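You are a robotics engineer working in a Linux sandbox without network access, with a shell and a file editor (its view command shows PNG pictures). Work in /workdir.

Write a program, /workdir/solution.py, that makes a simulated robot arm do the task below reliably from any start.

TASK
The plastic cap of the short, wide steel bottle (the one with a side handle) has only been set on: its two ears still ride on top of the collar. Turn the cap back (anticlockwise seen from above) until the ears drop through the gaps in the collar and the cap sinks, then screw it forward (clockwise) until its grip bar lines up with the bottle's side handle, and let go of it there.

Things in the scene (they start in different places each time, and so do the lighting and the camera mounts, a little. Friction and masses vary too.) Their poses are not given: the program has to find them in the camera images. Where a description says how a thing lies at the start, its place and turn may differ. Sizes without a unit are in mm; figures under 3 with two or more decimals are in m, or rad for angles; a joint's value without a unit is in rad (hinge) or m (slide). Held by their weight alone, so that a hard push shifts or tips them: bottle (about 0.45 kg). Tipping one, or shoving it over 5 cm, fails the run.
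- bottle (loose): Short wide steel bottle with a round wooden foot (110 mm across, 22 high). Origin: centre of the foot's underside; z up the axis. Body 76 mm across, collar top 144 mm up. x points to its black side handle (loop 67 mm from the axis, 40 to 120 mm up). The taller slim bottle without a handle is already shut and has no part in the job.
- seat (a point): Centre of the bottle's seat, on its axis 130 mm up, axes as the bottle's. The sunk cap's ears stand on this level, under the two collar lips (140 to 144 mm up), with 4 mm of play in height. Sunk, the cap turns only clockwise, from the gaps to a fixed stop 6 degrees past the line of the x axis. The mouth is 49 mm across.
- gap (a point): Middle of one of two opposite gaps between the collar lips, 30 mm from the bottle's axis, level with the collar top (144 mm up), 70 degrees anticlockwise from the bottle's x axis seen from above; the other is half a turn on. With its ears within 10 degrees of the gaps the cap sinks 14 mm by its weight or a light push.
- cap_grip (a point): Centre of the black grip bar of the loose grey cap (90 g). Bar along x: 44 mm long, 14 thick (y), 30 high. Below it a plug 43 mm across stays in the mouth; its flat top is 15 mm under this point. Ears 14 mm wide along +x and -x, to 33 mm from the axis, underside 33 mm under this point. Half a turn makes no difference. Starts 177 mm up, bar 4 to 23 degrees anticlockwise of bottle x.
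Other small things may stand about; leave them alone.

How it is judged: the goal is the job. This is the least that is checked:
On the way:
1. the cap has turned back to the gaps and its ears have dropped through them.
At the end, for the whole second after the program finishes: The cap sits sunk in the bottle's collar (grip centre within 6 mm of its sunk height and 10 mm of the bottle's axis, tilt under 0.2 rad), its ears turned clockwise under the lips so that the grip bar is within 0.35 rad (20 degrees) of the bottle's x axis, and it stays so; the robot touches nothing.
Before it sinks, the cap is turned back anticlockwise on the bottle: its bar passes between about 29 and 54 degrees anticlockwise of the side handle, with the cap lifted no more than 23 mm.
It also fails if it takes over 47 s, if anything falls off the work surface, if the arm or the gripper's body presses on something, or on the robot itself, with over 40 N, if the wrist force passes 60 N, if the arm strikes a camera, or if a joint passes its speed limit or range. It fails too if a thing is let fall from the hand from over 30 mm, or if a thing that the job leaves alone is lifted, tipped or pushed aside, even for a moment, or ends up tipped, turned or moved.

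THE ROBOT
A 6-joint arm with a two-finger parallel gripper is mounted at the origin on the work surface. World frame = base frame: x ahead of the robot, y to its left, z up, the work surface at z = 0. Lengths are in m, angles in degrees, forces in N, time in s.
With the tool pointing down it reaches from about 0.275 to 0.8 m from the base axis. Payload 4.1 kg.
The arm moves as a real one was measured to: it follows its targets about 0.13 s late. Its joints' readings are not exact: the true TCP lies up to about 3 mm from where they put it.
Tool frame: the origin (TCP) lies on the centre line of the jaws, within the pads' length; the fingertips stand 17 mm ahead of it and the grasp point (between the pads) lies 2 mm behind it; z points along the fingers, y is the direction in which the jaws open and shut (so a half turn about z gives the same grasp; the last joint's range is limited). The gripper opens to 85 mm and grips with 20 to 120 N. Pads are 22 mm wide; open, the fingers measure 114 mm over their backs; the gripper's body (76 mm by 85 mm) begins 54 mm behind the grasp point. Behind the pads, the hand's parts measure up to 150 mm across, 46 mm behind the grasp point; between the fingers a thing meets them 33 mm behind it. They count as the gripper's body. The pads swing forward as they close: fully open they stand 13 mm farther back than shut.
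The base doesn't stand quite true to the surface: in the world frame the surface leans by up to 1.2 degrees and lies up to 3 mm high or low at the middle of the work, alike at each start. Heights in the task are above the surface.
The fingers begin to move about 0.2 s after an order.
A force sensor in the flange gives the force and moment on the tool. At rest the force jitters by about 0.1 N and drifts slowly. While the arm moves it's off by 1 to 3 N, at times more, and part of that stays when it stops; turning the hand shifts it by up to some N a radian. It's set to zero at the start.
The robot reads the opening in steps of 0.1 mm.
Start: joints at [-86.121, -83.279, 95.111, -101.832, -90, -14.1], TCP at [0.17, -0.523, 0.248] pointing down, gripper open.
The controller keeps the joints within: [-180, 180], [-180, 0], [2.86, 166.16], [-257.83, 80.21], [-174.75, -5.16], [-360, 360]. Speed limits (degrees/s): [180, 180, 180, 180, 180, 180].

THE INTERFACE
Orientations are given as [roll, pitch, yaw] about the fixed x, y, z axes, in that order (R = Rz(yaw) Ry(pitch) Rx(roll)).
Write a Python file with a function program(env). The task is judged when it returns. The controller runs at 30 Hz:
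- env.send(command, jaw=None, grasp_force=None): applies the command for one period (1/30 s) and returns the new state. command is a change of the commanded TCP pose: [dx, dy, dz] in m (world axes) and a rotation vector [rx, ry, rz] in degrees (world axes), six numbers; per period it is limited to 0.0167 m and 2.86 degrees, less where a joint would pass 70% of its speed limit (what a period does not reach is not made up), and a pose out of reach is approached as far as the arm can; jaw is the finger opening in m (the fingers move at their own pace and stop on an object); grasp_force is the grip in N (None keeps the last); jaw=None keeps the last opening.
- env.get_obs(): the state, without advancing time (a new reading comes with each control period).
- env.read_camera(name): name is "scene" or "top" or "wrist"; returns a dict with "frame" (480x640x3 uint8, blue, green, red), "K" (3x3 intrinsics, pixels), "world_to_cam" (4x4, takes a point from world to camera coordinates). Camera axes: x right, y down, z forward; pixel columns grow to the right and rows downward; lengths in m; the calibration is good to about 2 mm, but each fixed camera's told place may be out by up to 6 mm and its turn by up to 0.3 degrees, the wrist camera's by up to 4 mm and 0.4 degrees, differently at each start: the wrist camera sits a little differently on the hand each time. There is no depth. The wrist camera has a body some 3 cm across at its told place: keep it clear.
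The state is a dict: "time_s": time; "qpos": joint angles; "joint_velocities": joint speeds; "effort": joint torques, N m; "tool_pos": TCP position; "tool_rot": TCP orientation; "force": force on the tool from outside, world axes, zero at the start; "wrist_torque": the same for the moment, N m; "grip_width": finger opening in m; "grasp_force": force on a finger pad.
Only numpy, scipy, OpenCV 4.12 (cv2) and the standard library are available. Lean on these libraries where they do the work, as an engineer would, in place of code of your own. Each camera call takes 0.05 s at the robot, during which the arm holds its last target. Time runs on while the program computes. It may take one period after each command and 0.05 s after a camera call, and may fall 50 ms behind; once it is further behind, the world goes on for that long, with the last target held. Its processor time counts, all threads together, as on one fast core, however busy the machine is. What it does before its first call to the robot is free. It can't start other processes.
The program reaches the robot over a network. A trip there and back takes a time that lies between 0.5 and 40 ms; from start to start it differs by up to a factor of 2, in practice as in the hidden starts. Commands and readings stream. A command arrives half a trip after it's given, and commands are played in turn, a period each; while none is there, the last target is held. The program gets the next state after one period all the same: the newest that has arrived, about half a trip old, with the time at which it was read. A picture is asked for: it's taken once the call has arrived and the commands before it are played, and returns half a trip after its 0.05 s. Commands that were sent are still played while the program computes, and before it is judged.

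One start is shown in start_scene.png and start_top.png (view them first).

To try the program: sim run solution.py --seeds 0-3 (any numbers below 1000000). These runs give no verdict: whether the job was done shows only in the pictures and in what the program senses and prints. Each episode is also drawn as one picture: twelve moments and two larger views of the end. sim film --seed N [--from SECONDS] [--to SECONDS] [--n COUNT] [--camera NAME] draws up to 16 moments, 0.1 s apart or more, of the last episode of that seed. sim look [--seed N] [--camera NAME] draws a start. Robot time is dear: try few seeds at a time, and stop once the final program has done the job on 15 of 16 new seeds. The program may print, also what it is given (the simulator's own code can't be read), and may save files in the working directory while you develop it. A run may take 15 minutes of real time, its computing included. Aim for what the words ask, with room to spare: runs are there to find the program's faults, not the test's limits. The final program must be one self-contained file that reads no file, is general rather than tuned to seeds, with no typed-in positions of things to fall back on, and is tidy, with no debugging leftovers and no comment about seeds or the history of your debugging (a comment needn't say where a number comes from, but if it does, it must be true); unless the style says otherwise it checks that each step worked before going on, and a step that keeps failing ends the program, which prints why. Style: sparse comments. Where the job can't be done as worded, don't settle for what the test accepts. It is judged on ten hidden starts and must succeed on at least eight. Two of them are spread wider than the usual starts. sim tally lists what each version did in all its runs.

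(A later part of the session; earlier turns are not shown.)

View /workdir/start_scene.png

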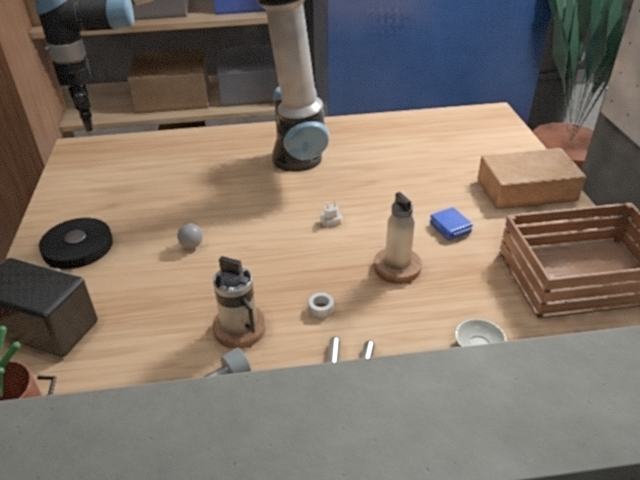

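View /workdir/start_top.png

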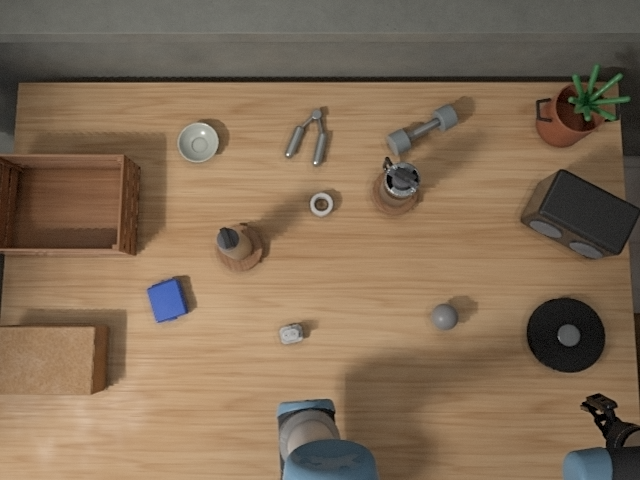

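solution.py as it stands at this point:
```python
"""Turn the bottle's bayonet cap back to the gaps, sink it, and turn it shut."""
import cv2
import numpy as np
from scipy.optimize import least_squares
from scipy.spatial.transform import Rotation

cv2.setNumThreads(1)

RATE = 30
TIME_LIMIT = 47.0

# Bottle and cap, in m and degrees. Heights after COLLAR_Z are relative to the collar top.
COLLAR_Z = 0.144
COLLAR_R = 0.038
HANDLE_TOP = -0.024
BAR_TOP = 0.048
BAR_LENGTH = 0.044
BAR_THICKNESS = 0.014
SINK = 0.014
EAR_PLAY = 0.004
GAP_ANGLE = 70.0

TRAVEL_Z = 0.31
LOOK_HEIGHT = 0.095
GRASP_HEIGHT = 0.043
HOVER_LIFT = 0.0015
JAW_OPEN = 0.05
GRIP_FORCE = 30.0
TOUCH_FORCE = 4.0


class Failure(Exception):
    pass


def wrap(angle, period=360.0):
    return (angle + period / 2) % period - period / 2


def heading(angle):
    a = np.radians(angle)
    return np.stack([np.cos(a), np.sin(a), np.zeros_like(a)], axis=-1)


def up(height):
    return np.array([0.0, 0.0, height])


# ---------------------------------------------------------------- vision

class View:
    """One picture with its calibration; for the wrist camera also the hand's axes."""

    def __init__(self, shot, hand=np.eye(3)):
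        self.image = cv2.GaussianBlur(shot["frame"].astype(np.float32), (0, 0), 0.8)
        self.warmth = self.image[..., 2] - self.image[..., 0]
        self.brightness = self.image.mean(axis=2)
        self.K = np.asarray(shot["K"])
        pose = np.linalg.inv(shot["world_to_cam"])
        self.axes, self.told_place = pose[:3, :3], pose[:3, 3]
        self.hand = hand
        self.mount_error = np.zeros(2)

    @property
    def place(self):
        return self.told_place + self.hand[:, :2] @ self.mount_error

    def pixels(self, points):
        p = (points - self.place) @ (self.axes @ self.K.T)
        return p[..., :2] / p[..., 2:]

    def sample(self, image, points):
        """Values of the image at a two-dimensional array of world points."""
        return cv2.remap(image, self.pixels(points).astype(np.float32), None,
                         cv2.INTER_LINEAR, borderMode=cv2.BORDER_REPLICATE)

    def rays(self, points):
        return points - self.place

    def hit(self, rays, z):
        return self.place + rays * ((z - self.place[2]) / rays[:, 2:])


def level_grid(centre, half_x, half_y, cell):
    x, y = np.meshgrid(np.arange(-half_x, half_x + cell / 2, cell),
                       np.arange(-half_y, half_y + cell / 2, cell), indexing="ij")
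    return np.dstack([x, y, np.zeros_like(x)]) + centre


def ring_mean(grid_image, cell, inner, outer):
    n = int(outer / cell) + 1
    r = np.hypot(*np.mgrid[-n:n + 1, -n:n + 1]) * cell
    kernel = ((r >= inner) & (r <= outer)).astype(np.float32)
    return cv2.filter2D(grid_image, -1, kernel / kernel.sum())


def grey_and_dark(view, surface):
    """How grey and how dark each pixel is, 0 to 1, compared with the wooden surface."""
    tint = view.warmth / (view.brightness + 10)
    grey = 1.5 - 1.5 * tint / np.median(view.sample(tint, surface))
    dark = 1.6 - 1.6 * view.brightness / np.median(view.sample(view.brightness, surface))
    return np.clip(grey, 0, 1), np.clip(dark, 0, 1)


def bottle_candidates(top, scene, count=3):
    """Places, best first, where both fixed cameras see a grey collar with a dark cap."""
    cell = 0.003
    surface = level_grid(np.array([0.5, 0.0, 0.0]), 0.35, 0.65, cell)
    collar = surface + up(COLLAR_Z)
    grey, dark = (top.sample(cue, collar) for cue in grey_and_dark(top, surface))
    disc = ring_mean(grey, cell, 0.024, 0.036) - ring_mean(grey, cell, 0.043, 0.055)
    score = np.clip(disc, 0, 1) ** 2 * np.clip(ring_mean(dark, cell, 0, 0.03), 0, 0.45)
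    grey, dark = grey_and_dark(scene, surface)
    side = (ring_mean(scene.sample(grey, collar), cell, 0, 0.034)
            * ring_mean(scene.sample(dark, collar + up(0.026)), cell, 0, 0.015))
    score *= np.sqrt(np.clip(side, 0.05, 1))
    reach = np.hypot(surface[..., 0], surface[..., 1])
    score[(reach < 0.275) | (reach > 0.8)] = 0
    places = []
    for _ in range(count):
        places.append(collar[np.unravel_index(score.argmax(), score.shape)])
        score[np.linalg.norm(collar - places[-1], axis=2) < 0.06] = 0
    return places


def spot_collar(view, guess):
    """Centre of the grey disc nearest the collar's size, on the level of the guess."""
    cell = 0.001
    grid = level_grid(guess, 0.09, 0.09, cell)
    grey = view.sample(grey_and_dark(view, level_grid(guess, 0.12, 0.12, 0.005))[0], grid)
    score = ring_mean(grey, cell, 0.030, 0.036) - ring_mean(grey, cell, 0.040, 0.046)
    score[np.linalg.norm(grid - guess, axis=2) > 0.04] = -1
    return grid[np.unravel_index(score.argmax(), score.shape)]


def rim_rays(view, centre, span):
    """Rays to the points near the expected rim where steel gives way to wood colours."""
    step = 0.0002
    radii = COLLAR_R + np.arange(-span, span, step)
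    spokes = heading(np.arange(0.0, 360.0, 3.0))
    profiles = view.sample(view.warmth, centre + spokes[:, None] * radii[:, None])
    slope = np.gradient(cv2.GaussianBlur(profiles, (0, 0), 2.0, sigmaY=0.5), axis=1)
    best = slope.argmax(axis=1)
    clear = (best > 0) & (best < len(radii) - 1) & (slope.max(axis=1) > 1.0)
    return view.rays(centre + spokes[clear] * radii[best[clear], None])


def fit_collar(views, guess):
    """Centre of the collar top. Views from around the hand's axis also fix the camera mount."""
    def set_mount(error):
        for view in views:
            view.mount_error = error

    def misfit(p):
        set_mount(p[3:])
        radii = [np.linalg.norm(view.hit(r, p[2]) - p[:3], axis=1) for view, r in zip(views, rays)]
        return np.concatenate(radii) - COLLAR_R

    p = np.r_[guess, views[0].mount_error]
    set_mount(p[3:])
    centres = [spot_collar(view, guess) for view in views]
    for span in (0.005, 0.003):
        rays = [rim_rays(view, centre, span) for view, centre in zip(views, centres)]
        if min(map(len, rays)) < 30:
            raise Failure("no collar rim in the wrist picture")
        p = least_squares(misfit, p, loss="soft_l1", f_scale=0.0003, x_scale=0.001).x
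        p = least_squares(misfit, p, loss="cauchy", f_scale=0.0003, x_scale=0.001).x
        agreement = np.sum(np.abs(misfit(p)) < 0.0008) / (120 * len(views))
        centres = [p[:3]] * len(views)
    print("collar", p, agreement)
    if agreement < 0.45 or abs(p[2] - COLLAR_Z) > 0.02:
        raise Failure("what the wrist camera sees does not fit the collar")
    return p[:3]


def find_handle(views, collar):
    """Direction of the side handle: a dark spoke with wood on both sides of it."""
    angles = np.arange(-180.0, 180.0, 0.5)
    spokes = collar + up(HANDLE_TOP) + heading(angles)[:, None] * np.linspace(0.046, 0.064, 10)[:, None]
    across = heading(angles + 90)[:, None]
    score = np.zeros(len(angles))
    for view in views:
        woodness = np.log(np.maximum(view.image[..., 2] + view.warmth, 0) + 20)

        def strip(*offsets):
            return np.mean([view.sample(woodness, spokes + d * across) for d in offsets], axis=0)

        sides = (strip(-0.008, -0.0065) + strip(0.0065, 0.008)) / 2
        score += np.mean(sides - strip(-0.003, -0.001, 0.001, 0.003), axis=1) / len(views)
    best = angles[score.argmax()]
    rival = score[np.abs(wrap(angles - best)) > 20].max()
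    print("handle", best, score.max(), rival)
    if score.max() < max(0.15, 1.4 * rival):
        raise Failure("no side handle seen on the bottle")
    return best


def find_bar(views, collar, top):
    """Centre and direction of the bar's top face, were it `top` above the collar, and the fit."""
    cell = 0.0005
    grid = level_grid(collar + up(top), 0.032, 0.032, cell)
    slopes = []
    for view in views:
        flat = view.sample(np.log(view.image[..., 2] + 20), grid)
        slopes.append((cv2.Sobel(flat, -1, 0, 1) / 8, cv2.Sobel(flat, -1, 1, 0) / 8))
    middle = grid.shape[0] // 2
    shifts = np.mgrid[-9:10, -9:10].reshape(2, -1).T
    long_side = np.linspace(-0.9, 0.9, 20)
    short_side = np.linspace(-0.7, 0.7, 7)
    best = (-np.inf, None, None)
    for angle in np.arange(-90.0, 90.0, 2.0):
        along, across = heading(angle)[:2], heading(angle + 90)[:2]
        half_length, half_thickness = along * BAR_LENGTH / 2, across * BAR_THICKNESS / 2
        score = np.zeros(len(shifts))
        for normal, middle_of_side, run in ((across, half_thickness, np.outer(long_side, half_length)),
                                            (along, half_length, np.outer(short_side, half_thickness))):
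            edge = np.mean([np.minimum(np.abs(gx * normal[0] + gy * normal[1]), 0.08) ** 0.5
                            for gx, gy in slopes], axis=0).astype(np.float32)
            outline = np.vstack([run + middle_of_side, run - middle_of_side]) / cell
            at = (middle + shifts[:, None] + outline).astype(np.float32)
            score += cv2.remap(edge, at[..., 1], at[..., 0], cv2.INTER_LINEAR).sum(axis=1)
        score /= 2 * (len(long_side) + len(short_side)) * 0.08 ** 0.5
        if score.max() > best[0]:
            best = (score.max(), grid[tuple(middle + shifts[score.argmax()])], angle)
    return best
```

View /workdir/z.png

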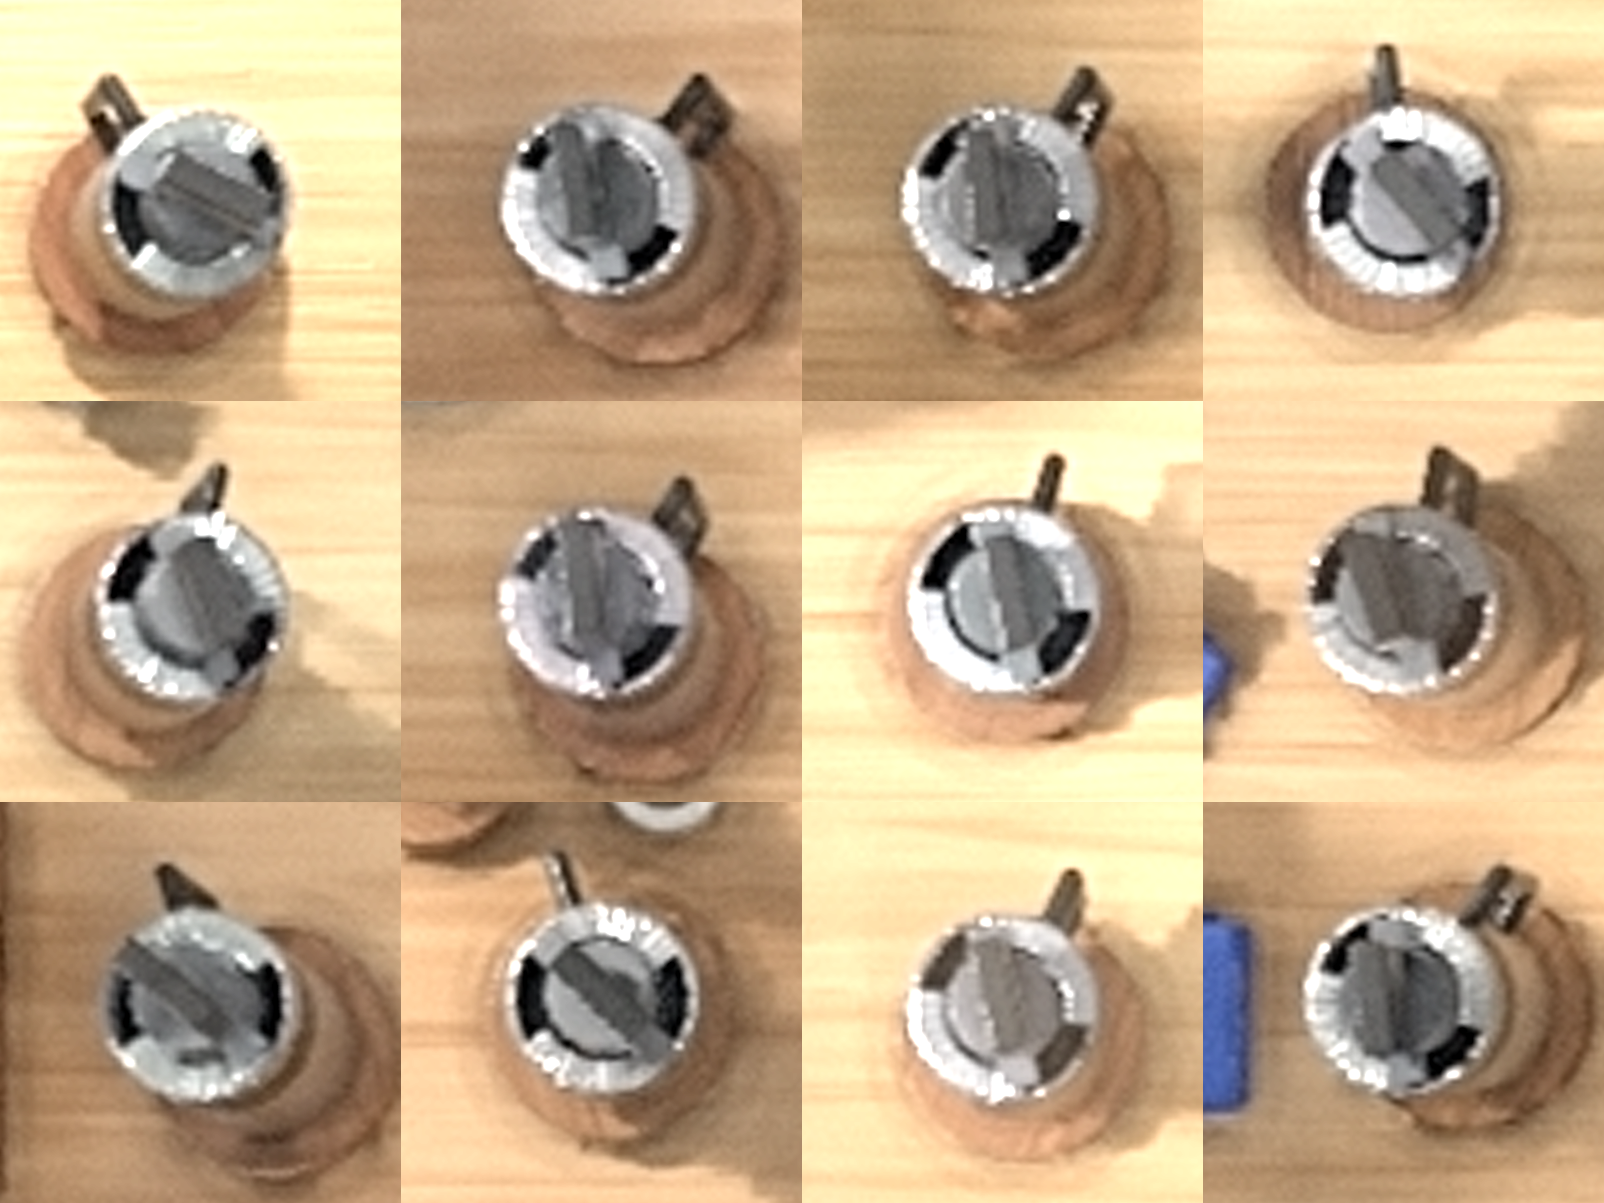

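```bash
cd /workdir; python3 - <<'E'
s=open('solution.py').read()
s=s.replace("HANDLE_TOP = -0.024\nBAR_TOP = 0.048","HANDLE_ARM = -0.031\nBAR_EDGE = 0.046").replace("up(HANDLE_TOP)","up(HANDLE_ARM)")
s=s.replace("EAR_PLAY = 0.004\n","").replace("GRASP_HEIGHT = 0.043\nHOVER_LIFT = 0.0015","GRASP_HEIGHT = 0.042\nEAR_CLEARANCE = 0.0015")
s=s.replace("        return np.concatenate(radii) - COLLAR_R\n","        return np.r_[np.concatenate(radii) - COLLAR_R, 0.05 * p[3:]]\n")
s=s.replace('import cv2\n','from collections import namedtuple\n\nimport cv2\n',1)
s=s.replace('''class Failure''','''Bottle = namedtuple("Bottle", "collar handle bar_place bar_angle sunk")


class Failure''').replace('TOUCH_FORCE = 4.0\n\n\n','TOUCH_FORCE = 4.0\nBUMP_FORCE = 12.0\n\n')
s+='''

def measure_bottle(views, guess):
    """The bottle's pose and its cap's; the bar's angle is counted from the handle."""
    collar = fit_collar(views, guess)
    handle = wrap(find_handle(views, collar), 180)
    riding, sunk = (find_bar(views, collar, top) for top in (BAR_EDGE, BAR_EDGE - SINK))
    print("bar", riding, sunk)
    fit, place, angle = max(riding, sunk, key=lambda bar: bar[0])
    if fit < 0.6:
        raise Failure("no grip bar seen on the bottle")
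    return Bottle(collar, handle, place, wrap(angle - handle, 180), sunk[0] > riding[0])


# ---------------------------------------------------------------- motion

class Arm:
    """Keeps the tool pointing down and tracks its commanded place and yaw."""

    def __init__(self, env):
        self.env = env
        self.state = env.get_obs()
        self.place = np.array(self.state["tool_pos"])
        self.yaw = self.state["tool_rot"][2]

    def step(self, place, yaw, **hand):
        self.state = self.env.send(np.r_[place - self.place, 0, 0, yaw - self.yaw], **hand)
        self.place, self.yaw = place, yaw

    def hold(self, seconds, **hand):
        """Stand still; returns the mean upward force over the last moments."""
        forces = []
        for _ in range(round(seconds * RATE)):
            self.step(self.place, self.yaw, **hand)
            forces.append(self.state["force"][2])
        return np.mean(forces[-4:])

    def follow(self, path, length, yaw, speed, turn_speed):
        start_yaw, rest = self.yaw, self.state["force"][2]
        count = int(RATE * max(length / speed, abs(yaw - start_yaw) / turn_speed, 0.3)) + 1
        for s in (1 - np.cos(np.linspace(0, np.pi, count + 1)[1:])) / 2:
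            self.step(path(s), start_yaw + s * (yaw - start_yaw))
            if abs(self.state["force"][2] - rest) > BUMP_FORCE:
                raise Failure("the hand met unexpected resistance")

    def move(self, place=None, yaw=None, speed=0.12, turn_speed=52.0):
        start = self.place
        shift = np.zeros(3) if place is None else place - start
        self.follow(lambda s: start + s * shift, np.linalg.norm(shift),
                    self.yaw if yaw is None else yaw, speed, turn_speed)

    def travel(self, place, yaw):
        """Swing about the base at a safe height to above the place."""
        self.move(np.r_[self.place[:2], TRAVEL_Z])
        (r0, a0), (r1, a1) = ((np.hypot(*p[:2]), np.degrees(np.arctan2(p[1], p[0])))
                              for p in (self.place, place))
        length = np.hypot(r1 - r0, max(r0, r1) * np.radians(a1 - a0))
        self.follow(lambda s: (r0 + s * (r1 - r0)) * heading(a0 + s * (a1 - a0)) + up(TRAVEL_Z),
                    length, yaw, speed=0.28, turn_speed=40.0)

    def settle(self):
        """Come to rest in free air, making up whatever the controller cut short."""
        for _ in range(3):
            self.hold(0.4)
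            place, yaw = self.place, self.yaw
            lag, yaw_lag = place - self.state["tool_pos"], wrap(yaw - self.state["tool_rot"][2])
            if np.linalg.norm(lag) < 0.001 and abs(yaw_lag) < 0.5:
                return
            self.place, self.yaw = place - lag, yaw - yaw_lag
            self.move(place, yaw)
        raise Failure("the arm does not reach its target")

    def look(self):
        self.settle()
        hand = Rotation.from_euler("xyz", self.state["tool_rot"], degrees=True).as_matrix()
        return View(self.env.read_camera("wrist"), hand)

    def feel_down(self, lowest, speed):
        """Lower the hand; returns the height at which it met something, or None."""
        rest = self.hold(0.3)
        while self.place[2] > lowest:
            self.step(self.place - up(speed / RATE), self.yaw)
            if self.state["force"][2] - rest > TOUCH_FORCE:
                return self.state["tool_pos"][2]
        return None

    def set_jaw(self, opening):
        """Move the fingers and wait until they stop; returns their opening."""
        self.hold(0.4, jaw=opening, grasp_force=GRIP_FORCE)
        for _ in range(20):
            before = self.state["grip_width"]
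            self.hold(0.1)
            if abs(self.state["grip_width"] - before) < 0.0003:
                break
        return self.state["grip_width"]


# ---------------------------------------------------------------- the job

def survey(arm, collar, yaws, views=()):
    views = list(views)
    for yaw in yaws:
        arm.move(collar + up(LOOK_HEIGHT), yaw)
        views.append(arm.look())
    bottle = measure_bottle(views, collar)
    print(f"{arm.state['time_s']:.1f} s: cap {'sunk' if bottle.sunk else 'on the collar'}, "
          f"bar {bottle.bar_angle:.1f} degrees from the handle")
    return bottle


def find_bottle(arm):
    fixed = [View(arm.env.read_camera(name)) for name in ("top", "scene")]
    for guess in bottle_candidates(*fixed):
        arm.travel(guess, -90.0)
        try:
            view = arm.look()
            return survey(arm, fit_collar([view], guess), (0.0, 90.0), [view])
        except Failure as why:
            print(f"not the bottle at {guess[:2].round(2)}: {why}")
    raise Failure("the bottle with the side handle was not found")


def check_hold(arm):
    if abs(arm.state["grip_width"] - BAR_THICKNESS) > 0.004:
        raise Failure(f"the bar is not in the jaws (opening {arm.state['grip_width'] * 1000:.1f} mm)")


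def grasp_bar(arm, bottle):
    grip = np.r_[bottle.bar_place[:2], bottle.collar[2] + GRASP_HEIGHT - SINK * bottle.sunk]
    arm.hold(1 / RATE, jaw=JAW_OPEN)
    arm.move(np.r_[grip[:2], arm.place[2]], bottle.handle + bottle.bar_angle)
    arm.move(grip, speed=0.05)
    arm.settle()
    arm.set_jaw(0.0)
    check_hold(arm)


def sink_cap(arm, bottle):
    """Turn the held cap back to the gaps and lower it; returns the hand's height on the seat."""
    start = arm.place[2]
    hover = np.r_[bottle.collar[:2], start + EAR_CLEARANCE]
    for offset in (0.0, 10.0, -10.0):
        arm.move(hover)
        arm.move(yaw=bottle.handle + GAP_ANGLE + offset, turn_speed=30.0)
        contact = arm.feel_down(start - SINK - 0.004, speed=0.006)
        print("contact", contact and contact - start)
        if contact is None:
            raise Failure("the cap did not meet the seat")
        if contact < start - SINK + 0.003:
            return contact
    raise Failure("the ears do not drop through the gaps")


def screw_cap(arm, bottle, seat):
    axis = np.r_[bottle.collar[:2], seat]
    arm.move(axis + up(EAR_CLEARANCE))
    arm.move(yaw=bottle.handle, turn_speed=30.0)
    arm.move(axis + up(0.0005))
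    arm.hold(0.2)
    check_hold(arm)


def let_go(arm, bottle):
    if arm.set_jaw(JAW_OPEN) < JAW_OPEN - 0.01:
        raise Failure("the fingers do not open")
    arm.move(np.r_[arm.place[:2], bottle.collar[2] + LOOK_HEIGHT])


def is_shut(bottle):
    return bottle.sunk and abs(bottle.bar_angle) < 8.0


def shut_bottle(arm):
    bottle = find_bottle(arm)
    while not is_shut(bottle):
        if arm.state["time_s"] > TIME_LIMIT - 16.0:
            raise Failure("the cap is not shut and there is no time for another try")
        try:
            grasp_bar(arm, bottle)
            screw_cap(arm, bottle, arm.place[2] if bottle.sunk else sink_cap(arm, bottle))
        except Failure as why:
            print(f"try failed: {why}")
        let_go(arm, bottle)
        bottle = survey(arm, bottle.collar, (arm.yaw, arm.yaw + 70.0))


def program(env):
    try:
        shut_bottle(Arm(env))
        print("done: the cap is sunk and its bar lines up with the handle")
    except Failure as why:
        print(f"stopped: {why}")
'''
open('solution.py','w').write(s)
E
cat > mkdev.sh <<'E'
#!/bin/bash
# wraps solution.py with a recorder
cp solution.py dev.py
cat >> dev.py <<'P'

_program = program
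def program(env):
    import pickle
    np.set_printoptions(precision=4, suppress=True, linewidth=200)
    log = {"trace": [], "shots": []}
    class Spy:
        def get_obs(s): return env.get_obs()
        def send(s, c, **k):
            o = env.send(c, **k); log["trace"].append((np.array(c), o)); return o
        def read_camera(s, n):
            r = env.read_camera(n); log["shots"].append((n, r, env.get_obs())); return r
    try:
        _program(Spy())
    finally:
        w = [o for n, r, o in log["shots"] if n == "wrist"][0]["tool_pos"]
        name = f"/workdir/data/r_{w[0]:.3f}_{w[1]:.3f}.pkl"
        print(name)
        pickle.dump(log, open(name, "wb"))
P
E
cat > plot.py <<'E'
import pickle,sys,numpy as np,cv2
ims=[]
for f in sys.argv[1:]:
    L=pickle.load(open(f,'rb'))['trace']; O=[o for c,o in L]
    t=np.array([o['time_s'] for o in O]); A=lambda k:np.array([o[k] for o in O])
    ch=[('z mm',A('tool_pos')[:,2:]*1000,(165,205)),('yaw',A('tool_rot')[:,2:],(-100,120)),('grip',A('grip_width')[:,None]*1000,(0,60)),('F',A('force'),(-12,12)),('Tz',A('wrist_torque')[:,2:],(-.3,.3))]
    col=[]
    for n,v,(lo,hi) in ch:
        im=np.full((190,900,3),255,np.uint8); X=lambda t:(t-7)*45
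        for s in range(7,28): cv2.line(im,(int(X(s)),0),(int(X(s)),190),(225,)*3); cv2.putText(im,str(s),(int(X(s)),186),0,.35,(0,0,0))
        for y in (47,95,142): cv2.line(im,(0,y),(900,y),(225,)*3)
        for j in range(v.shape[1]):
            cv2.polylines(im,[np.c_[X(t),190*(hi-v[:,j])/(hi-lo)].astype(np.int32)],False,[(255,0,0),(0,160,0),(0,0,255)][j])
        cv2.putText(im,f'{n} {lo}..{hi}',(5,14),0,.5,(0,0,0)); im[-1]=0; col.append(im)
    ims.append(np.vstack(col))
cv2.imwrite('z.png',np.hstack(ims))
E
bash mkdev.sh; sim run dev.py --seeds 0-1; python3 plot.py data/r_*
```

View /workdir/z.png

```text
seed 0: ran (25.61 s, 0.32 s of it while the program computed)
  peaks (forces smoothed over 0.04 s; joint_speed as a share of its limit): {'wrist_N': 6.06, 'joint_speed': 0.45}
  printed:
    collar [ 0.5517  0.2209  0.1507 -0.      0.    ] 0.975
    collar [ 0.5527  0.2191  0.1497  0.0021 -0.001 ] 0.9166666666666666
    handle -32.5 0.5972997397184372 0.11727510457785684
    bar (np.float64(0.8695955699584402), array([0.5527, 0.2181, 0.1957]), np.float64(10.0)) (np.float64(0.7022281554698716), array([0.5517, 0.2231, 0.1817]), np.float64(10.0))
    9.0 s: cap on the collar, bar 42.5 degrees from the handle
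    contact -0.013894696700179399
    collar [ 0.5525  0.2191  0.1497  0.0019 -0.0012] 0.9625
    handle -32.5 0.719990074634552 0.15032143890857697
    bar (np.float64(0.6059398087806488), array([0.5565, 0.2166, 0.1957]), np.float64(-34.0)) (np.float64(0.8466618930793296), array([0.5525, 0.2186, 0.1817]), np.float64(-32.0))
    24.1 s: cap sunk, bar 0.5 degrees from the handle
    done: the cap is sunk and its bar lines up with the handle
    /workdir/data/r_0.555_0.217.pkl
seed 1: ran (23.25 s, 0.31 s of it while the program computed)
  peaks (forces smoothed over 0.04 s; joint_speed as a share of its limit): {'wrist_N': 7.23, 'joint_speed': 0.45}
  printed:
    collar [ 0.5278 -0.1726  0.1452  0.      0.    ] 0.9083333333333333
    collar [ 0.5252 -0.1742  0.1444  0.0018  0.0025] 0.8861111111111111
    handle 31.5 0.4841162785887718 0.10722999274730682
    bar (np.float64(0.8733783588819002), array([ 0.5252, -0.1747,  0.1904]), np.float64(64.0)) (np.float64(0.530124246925761), array([ 0.5292, -0.1722,  0.1764]), np.float64(-68.0))
    7.3 s: cap on the collar, bar 32.5 degrees from the handle
    contact -0.013920792311845537
    collar [ 0.5251 -0.1741  0.1441  0.0018  0.0024] 0.9541666666666667
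    handle 31.5 0.544340580701828 0.13829107582569122
    bar (np.float64(0.6060852934577308), array([ 0.5276, -0.1761,  0.1901]), np.float64(0.0)) (np.float64(0.8545492543096582), array([ 0.5256, -0.1746,  0.1761]), np.float64(32.0))
    21.8 s: cap sunk, bar 0.5 degrees from the handle
    done: the cap is sunk and its bar lines up with the handle
    /workdir/data/r_0.522_-0.170.pkl
seed 0 drawn, picture: /workdir/pics/film_18_0.png
seed 1 drawn, picture: /workdir/pics/film_18_1.png
2 run
```

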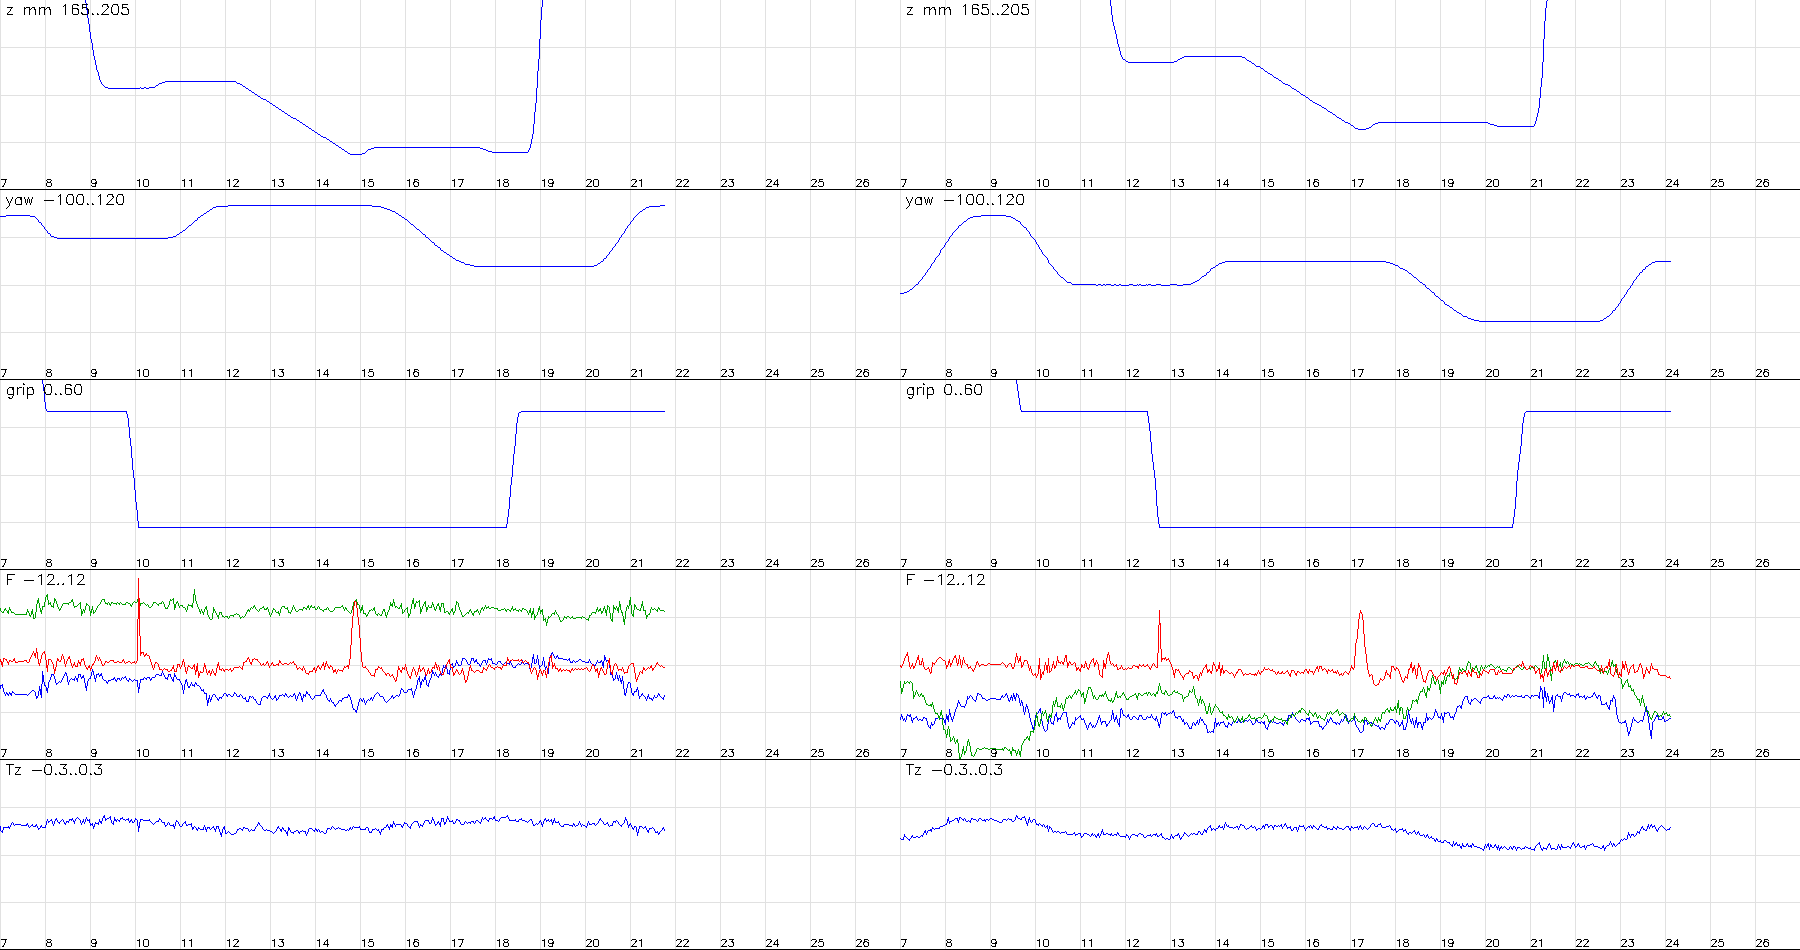

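View /workdir/pics/film_18_1.png

```bash
cd /workdir; sim film --seed 1 --from 9 --to 19.5 --n 12 --camera wrist
```

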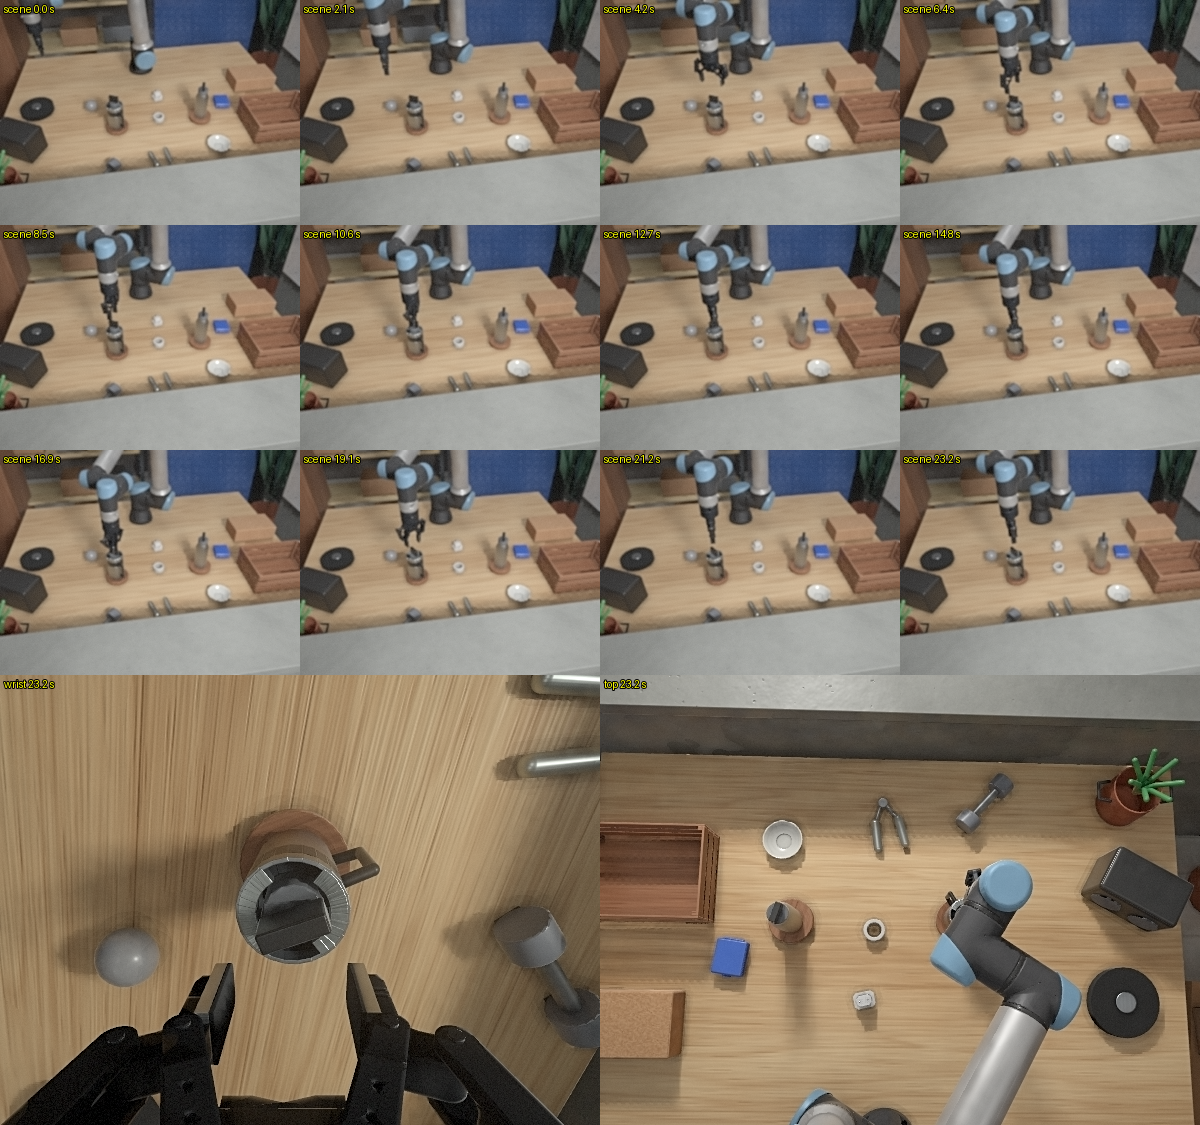

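```text
picture: /workdir/pics/part_0_1.png
```

View /workdir/pics/part_0_1.png

```bash
cd /workdir; sim run dev.py --seeds 4,7,9,10 2>&1 | sed 's/np.float64//g'
```

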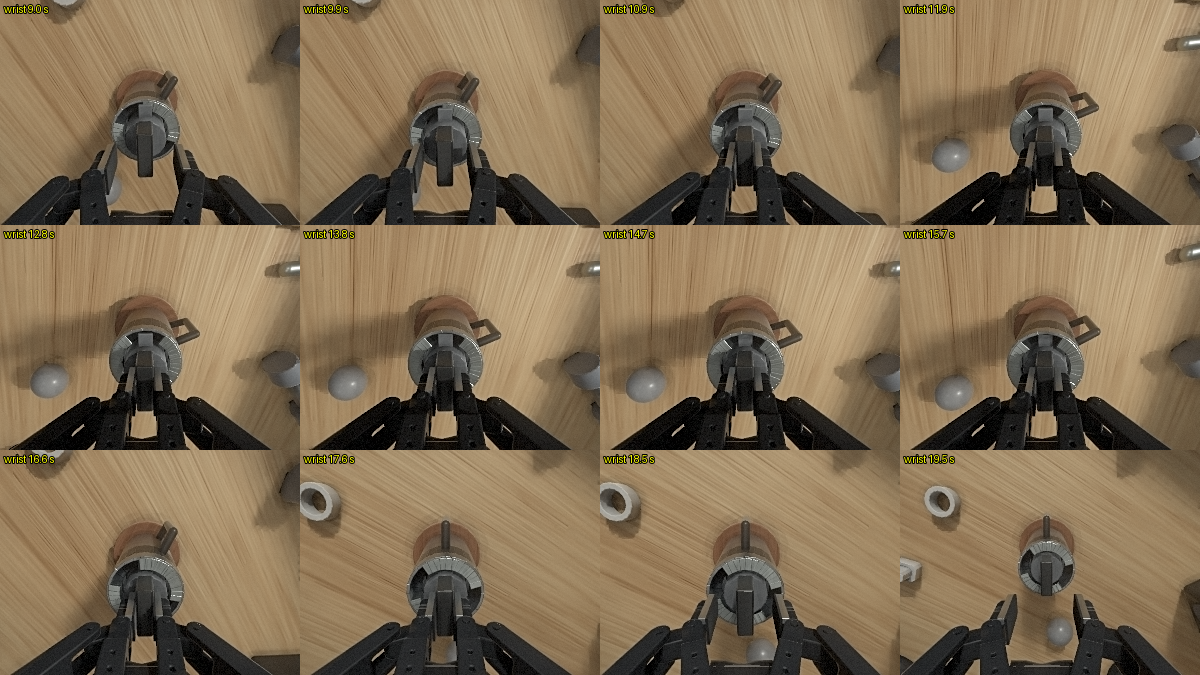

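```text
seed 4: ran (25.85 s, 0.3 s of it while the program computed)
  peaks (forces smoothed over 0.04 s; joint_speed as a share of its limit): {'wrist_N': 5.59, 'joint_speed': 0.45}
  printed:
    collar [ 0.6348  0.1509  0.1455 -0.      0.    ] 0.9833333333333333
    collar [ 0.6351  0.1516  0.1443 -0.0005 -0.0003] 0.9305555555555556
    handle -28.0 0.43317800015211105 0.09093259432120249
    bar ((0.8334936253902492), array([0.6356, 0.1511, 0.1903]), (8.0)) ((0.5914485046869797), array([0.6346, 0.1561, 0.1763]), (6.0))
    9.0 s: cap on the collar, bar 36.0 degrees from the handle
    contact -0.013857125073164528
    collar [ 0.6351  0.1515  0.1442 -0.0005 -0.0003] 0.9625
    handle -28.0 0.47269341349601746 0.11213664850220084
    bar ((0.572218755294782), array([0.6356, 0.147 , 0.1902]), (-56.0)) ((0.7729134780444622), array([0.6341, 0.151 , 0.1762]), (-28.0))
    24.4 s: cap sunk, bar 0.0 degrees from the handle
    done: the cap is sunk and its bar lines up with the handle
    /workdir/data/r_0.633_0.148.pkl
seed 7: ran (24.82 s, 0.32 s of it while the program computed)
  peaks (forces smoothed over 0.04 s; joint_speed as a share of its limit): {'wrist_N': 7.2, 'joint_speed': 0.45}
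  printed:
    collar [ 0.4609 -0.0141  0.1462  0.      0.    ] 0.9666666666666667
    collar [ 0.4605 -0.0148  0.1458  0.0008  0.0005] 0.9166666666666666
    handle -18.0 0.7999853640794754 0.13490997056942433
    bar ((0.9157262634701351), array([ 0.4605, -0.0158,  0.1918]), (14.0)) ((0.6551925222908161), array([ 0.46  , -0.0103,  0.1778]), (12.0))
    7.9 s: cap on the collar, bar 32.0 degrees from the handle
    contact -0.013893496752153095
    collar [ 0.4605 -0.0149  0.1459  0.0007  0.0006] 0.9541666666666667
    handle -18.0 0.730640172958374 0.1366892782971263
    bar ((0.5911707335403771), array([ 0.4615, -0.0189,  0.1919]), (-46.0)) ((0.8778486097344045), array([ 0.461 , -0.0154,  0.1779]), (-18.0))
    23.3 s: cap sunk, bar 0.0 degrees from the handle
    done: the cap is sunk and its bar lines up with the handle
    /workdir/data/r_0.459_-0.017.pkl
seed 9: ran (24.32 s, 0.24 s of it while the program computed)
  peaks (forces smoothed over 0.04 s; joint_speed as a share of its limit): {'wrist_N': 7.78, 'joint_speed': 0.45}
  printed:
    collar [ 0.4745  0.0091  0.148  -0.      0.    ] 0.9333333333333333
    collar [ 0.4765  0.0102  0.147  -0.0007 -0.0021] 0.8972222222222223
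    handle 15.5 0.2644137032330036 0.06868195673450828
    bar ((0.8532286530563169), array([0.4765, 0.0102, 0.193 ]), (46.0)) ((0.6173829903502344), array([0.4755, 0.0137, 0.179 ]), (46.0))
    8.0 s: cap on the collar, bar 30.5 degrees from the handle
    contact -0.013890583991821692
    collar [ 0.4765  0.0103  0.1468 -0.0006 -0.0021] 0.9375
    handle 19.5 0.43905045092105865 0.11528332531452179
    bar ((0.5534442230863899), array([0.48  , 0.0133, 0.1928]), (16.0)) ((0.8480130898227011), array([0.4765, 0.0093, 0.1788]), (16.0))
    22.8 s: cap sunk, bar -3.5 degrees from the handle
    done: the cap is sunk and its bar lines up with the handle
    /workdir/data/r_0.480_0.013.pkl
seed 10: ran (24.87 s, 0.25 s of it while the program computed)
  peaks (forces smoothed over 0.04 s; joint_speed as a share of its limit): {'wrist_N': 7.01, 'joint_speed': 0.45}
  printed:
    collar [ 0.5102  0.0594  0.1448 -0.      0.    ] 0.9833333333333333
    collar [0.5077 0.0571 0.1443 0.0025 0.0025] 0.9222222222222223
    handle -23.0 0.6990253776311874 0.13424849999137223
    bar ((0.9101515934772625), array([0.5077, 0.0561, 0.1903]), (14.0)) ((0.6657160284060063), array([0.5062, 0.0616, 0.1763]), (14.0))
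    8.2 s: cap on the collar, bar 37.0 degrees from the handle
    contact -0.013898090615271252
    collar [0.5075 0.0571 0.1442 0.0024 0.0024] 0.9583333333333334
    handle -23.5 0.7071035504341125 0.13983893394470215
    bar ((0.6250920079715864), array([0.5115, 0.0546, 0.1902]), (-24.0)) ((0.8864606782199062), array([0.5075, 0.0566, 0.1762]), (-24.0))
    23.4 s: cap sunk, bar -0.5 degrees from the handle
    done: the cap is sunk and its bar lines up with the handle
    /workdir/data/r_0.507_0.058.pkl
seed 4 drawn, picture: /workdir/pics/film_22_4.png
seed 7 drawn, picture: /workdir/pics/film_22_7.png
seed 9 drawn, picture: /workdir/pics/film_22_9.png
seed 10 drawn, picture: /workdir/pics/film_22_10.png
4 run
```

```bash
cd /workdir; cat > show.py <<'E'
import pickle,sys,numpy as np,cv2
R=[]
for f in sys.argv[1:]:
    S=[r['frame'][90:350,200:440] for n,r,o in pickle.load(open(f,'rb'))['shots'] if n=='wrist'][:5]
    R.append(cv2.resize(np.hstack(S),None,fx=1.6,fy=1.6,interpolation=cv2.INTER_CUBIC))
cv2.imwrite('z.png',np.vstack(R))
E
python3 show.py data/r_0.480_0.013.pkl data/r_0.633_0.148.pkl
```

View /workdir/z.png

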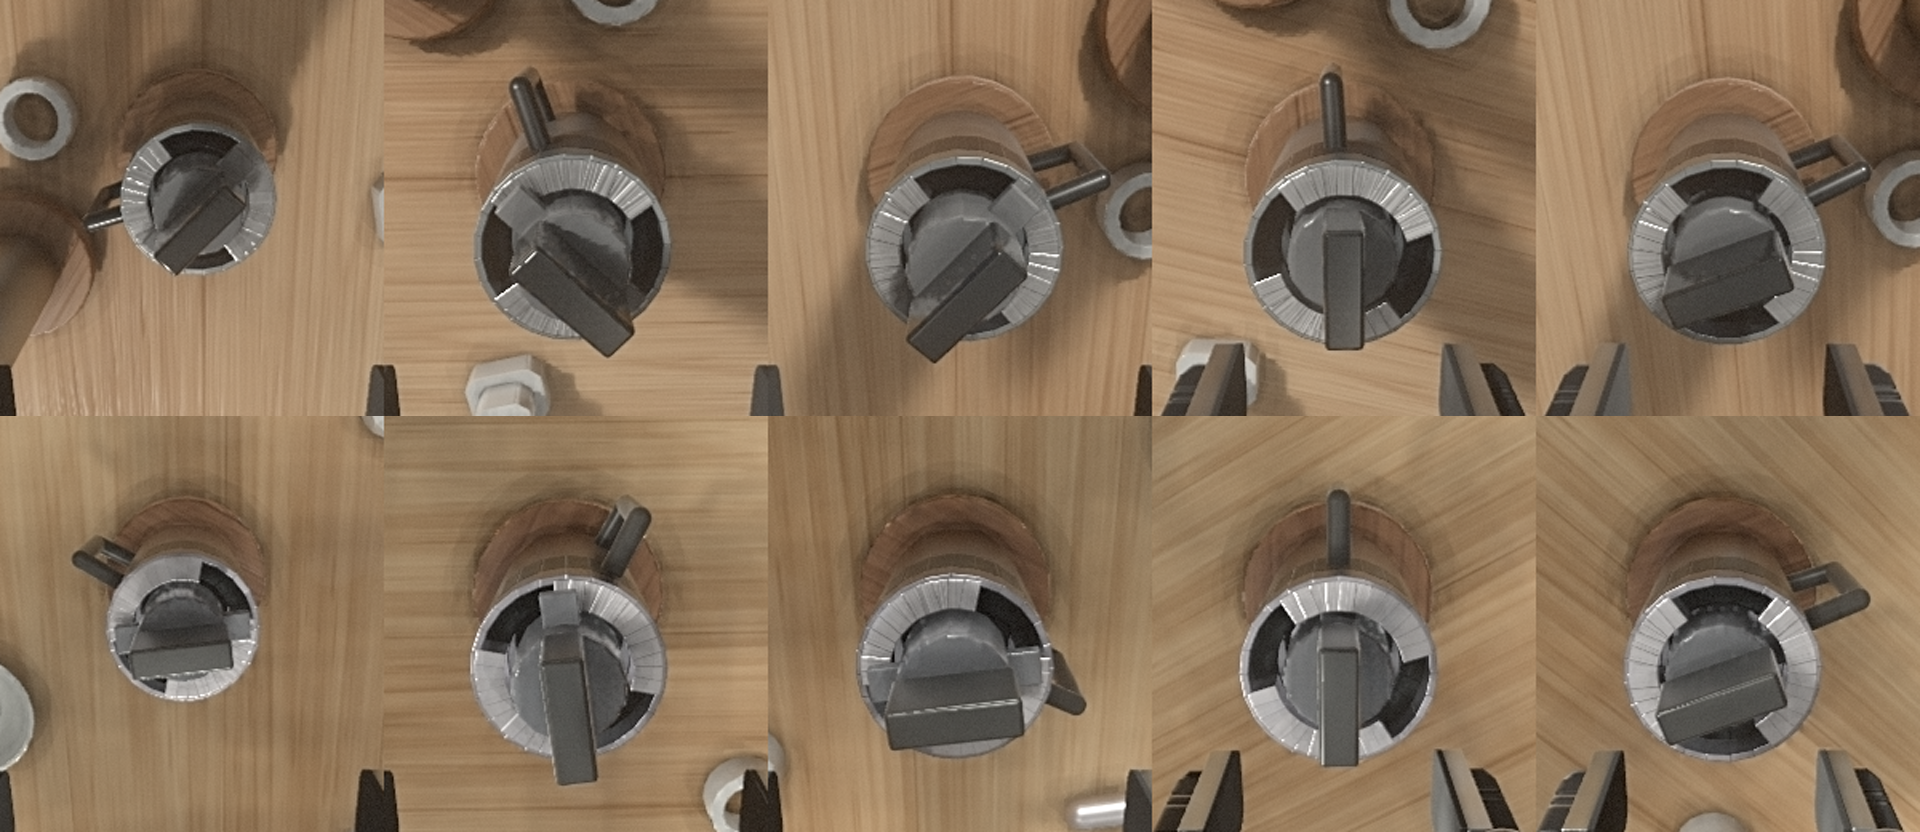

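```bash
cd /workdir; cat > off4.py <<'E'
import pickle,glob,numpy as np,cv2,io,contextlib
from solution import *
np.set_printoptions(precision=2,suppress=True,linewidth=200)
def load(f):
    S=[(r,o) for n,r,o in pickle.load(open(f,'rb'))['shots'] if n=='wrist']
    V=[View(r,Rotation.from_euler('xyz',o['tool_rot'],degrees=True).as_matrix()) for r,o in S]
    with contextlib.redirect_stdout(io.StringIO()): c=fit_collar(V,np.r_[S[0][1]['tool_pos'][:2],.144])
    return V,c
def H(views,collar,cue):
    angles = np.arange(-180.0, 180.0, 0.5)
    spokes = collar + up(HANDLE_ARM) + heading(angles)[:, None] * np.linspace(0.046, 0.064, 10)[:, None]
    across = heading(angles + 90)[:, None]
    score = np.zeros(len(angles))
    for view in views:
        w=cue(view)
        strip=lambda *o:np.mean([view.sample(w, spokes + d * across) for d in o], axis=0)
        sides = (strip(-0.008, -0.0065) + strip(0.0065, 0.008)) / 2
        score += np.mean(sides - strip(-0.003, -0.001, 0.001, 0.003), axis=1) / len(views)
    best = angles[score.argmax()]
    return best,score.max(),score[np.abs(wrap(angles - best)) > 20].max()
cues={'old':lambda v:np.log(np.maximum(v.image[...,2]+v.warmth,0)+20),'warm':lambda v:np.log(np.maximum(v.warmth,0)+15),'tint':lambda v:v.warmth/(v.brightness+10)}
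if __name__=='__main__':
  for f in sorted(glob.glob('data/r_*')):
    V,c=load(f); print(f)
    for n,q in cues.items():
        print(' ',n,np.array(H(V[:3],c,q)),np.array(H(V[3:],c,q)),np.array([H([v],c,q)[0] for v in V]))
E
python3 off4.py
```

```text
data/r_0.459_-0.017.pkl
  old [-18.     0.8    0.13] [-18.     0.73   0.14] [-18.  -18.5 -18.  -18.  -18. ]
  warm [-17.5    0.74   0.14] [-18.     0.86   0.17] [-18.  -16.  -17.5 -18.  -17.5]
  tint [-15.5    0.21   0.04] [-17.5    0.26   0.07] [-15.5 -15.  -15.5 -17.5 -17.5]
data/r_0.480_0.013.pkl
  old [15.5   0.26  0.07] [19.5   0.44  0.12] [15.  16.5 38.  19.5 37.5]
  warm [19.5   0.55  0.08] [20.    0.72  0.13] [20.  18.5 20.  20.  20. ]
  tint [19.5   0.22  0.03] [20.5   0.25  0.05] [20.  19.5 20.5 20.5 20.5]
data/r_0.507_0.058.pkl
  old [-23.     0.7    0.13] [-23.5    0.71   0.14] [ -23.5 -170.   -23.   -23.5  -23.5]
  warm [-23.     0.7    0.13] [-23.5    0.89   0.18] [-23.5 -23.5 -23.  -23.5 -23. ]
  tint [-22.5    0.17   0.04] [-23.     0.3    0.07] [-21.5 -23.5 -22.5 -23.5 -23. ]
data/r_0.522_-0.170.pkl
  old [31.5   0.48  0.11] [31.5   0.54  0.14] [31.  32.  32.  31.5 32. ]
  warm [31.5   0.6   0.11] [31.5   0.63  0.13] [31.5 32.  31.5 31.5 32. ]
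  tint [31.5   0.16  0.03] [31.5   0.17  0.03] [31.5 31.5 31.5 31.5 30. ]
data/r_0.555_0.217.pkl
  old [-32.5    0.6    0.12] [-32.5    0.72   0.15] [-32.  -33.  -31.5 -32.5 -32.5]
  warm [-32.     0.71   0.14] [-32.     0.92   0.16] [-32.  -33.  -31.5 -32.5 -32. ]
  tint [-32.     0.18   0.04] [-32.     0.29   0.06] [-31. -32. -31. -32. -32.]
data/r_0.633_0.148.pkl
  old [-28.     0.43   0.09] [-28.     0.47   0.11] [-28.  -27.5 -27.5 -28.5 -28. ]
  warm [-27.5    0.54   0.1 ] [-28.     0.72   0.12] [-27.5 -27.5 -27.5 -28.  -27.5]
  tint [-26.5    0.15   0.03] [-27.5    0.26   0.06] [-26.5 -28.  -26.  -28.  -27. ]
```

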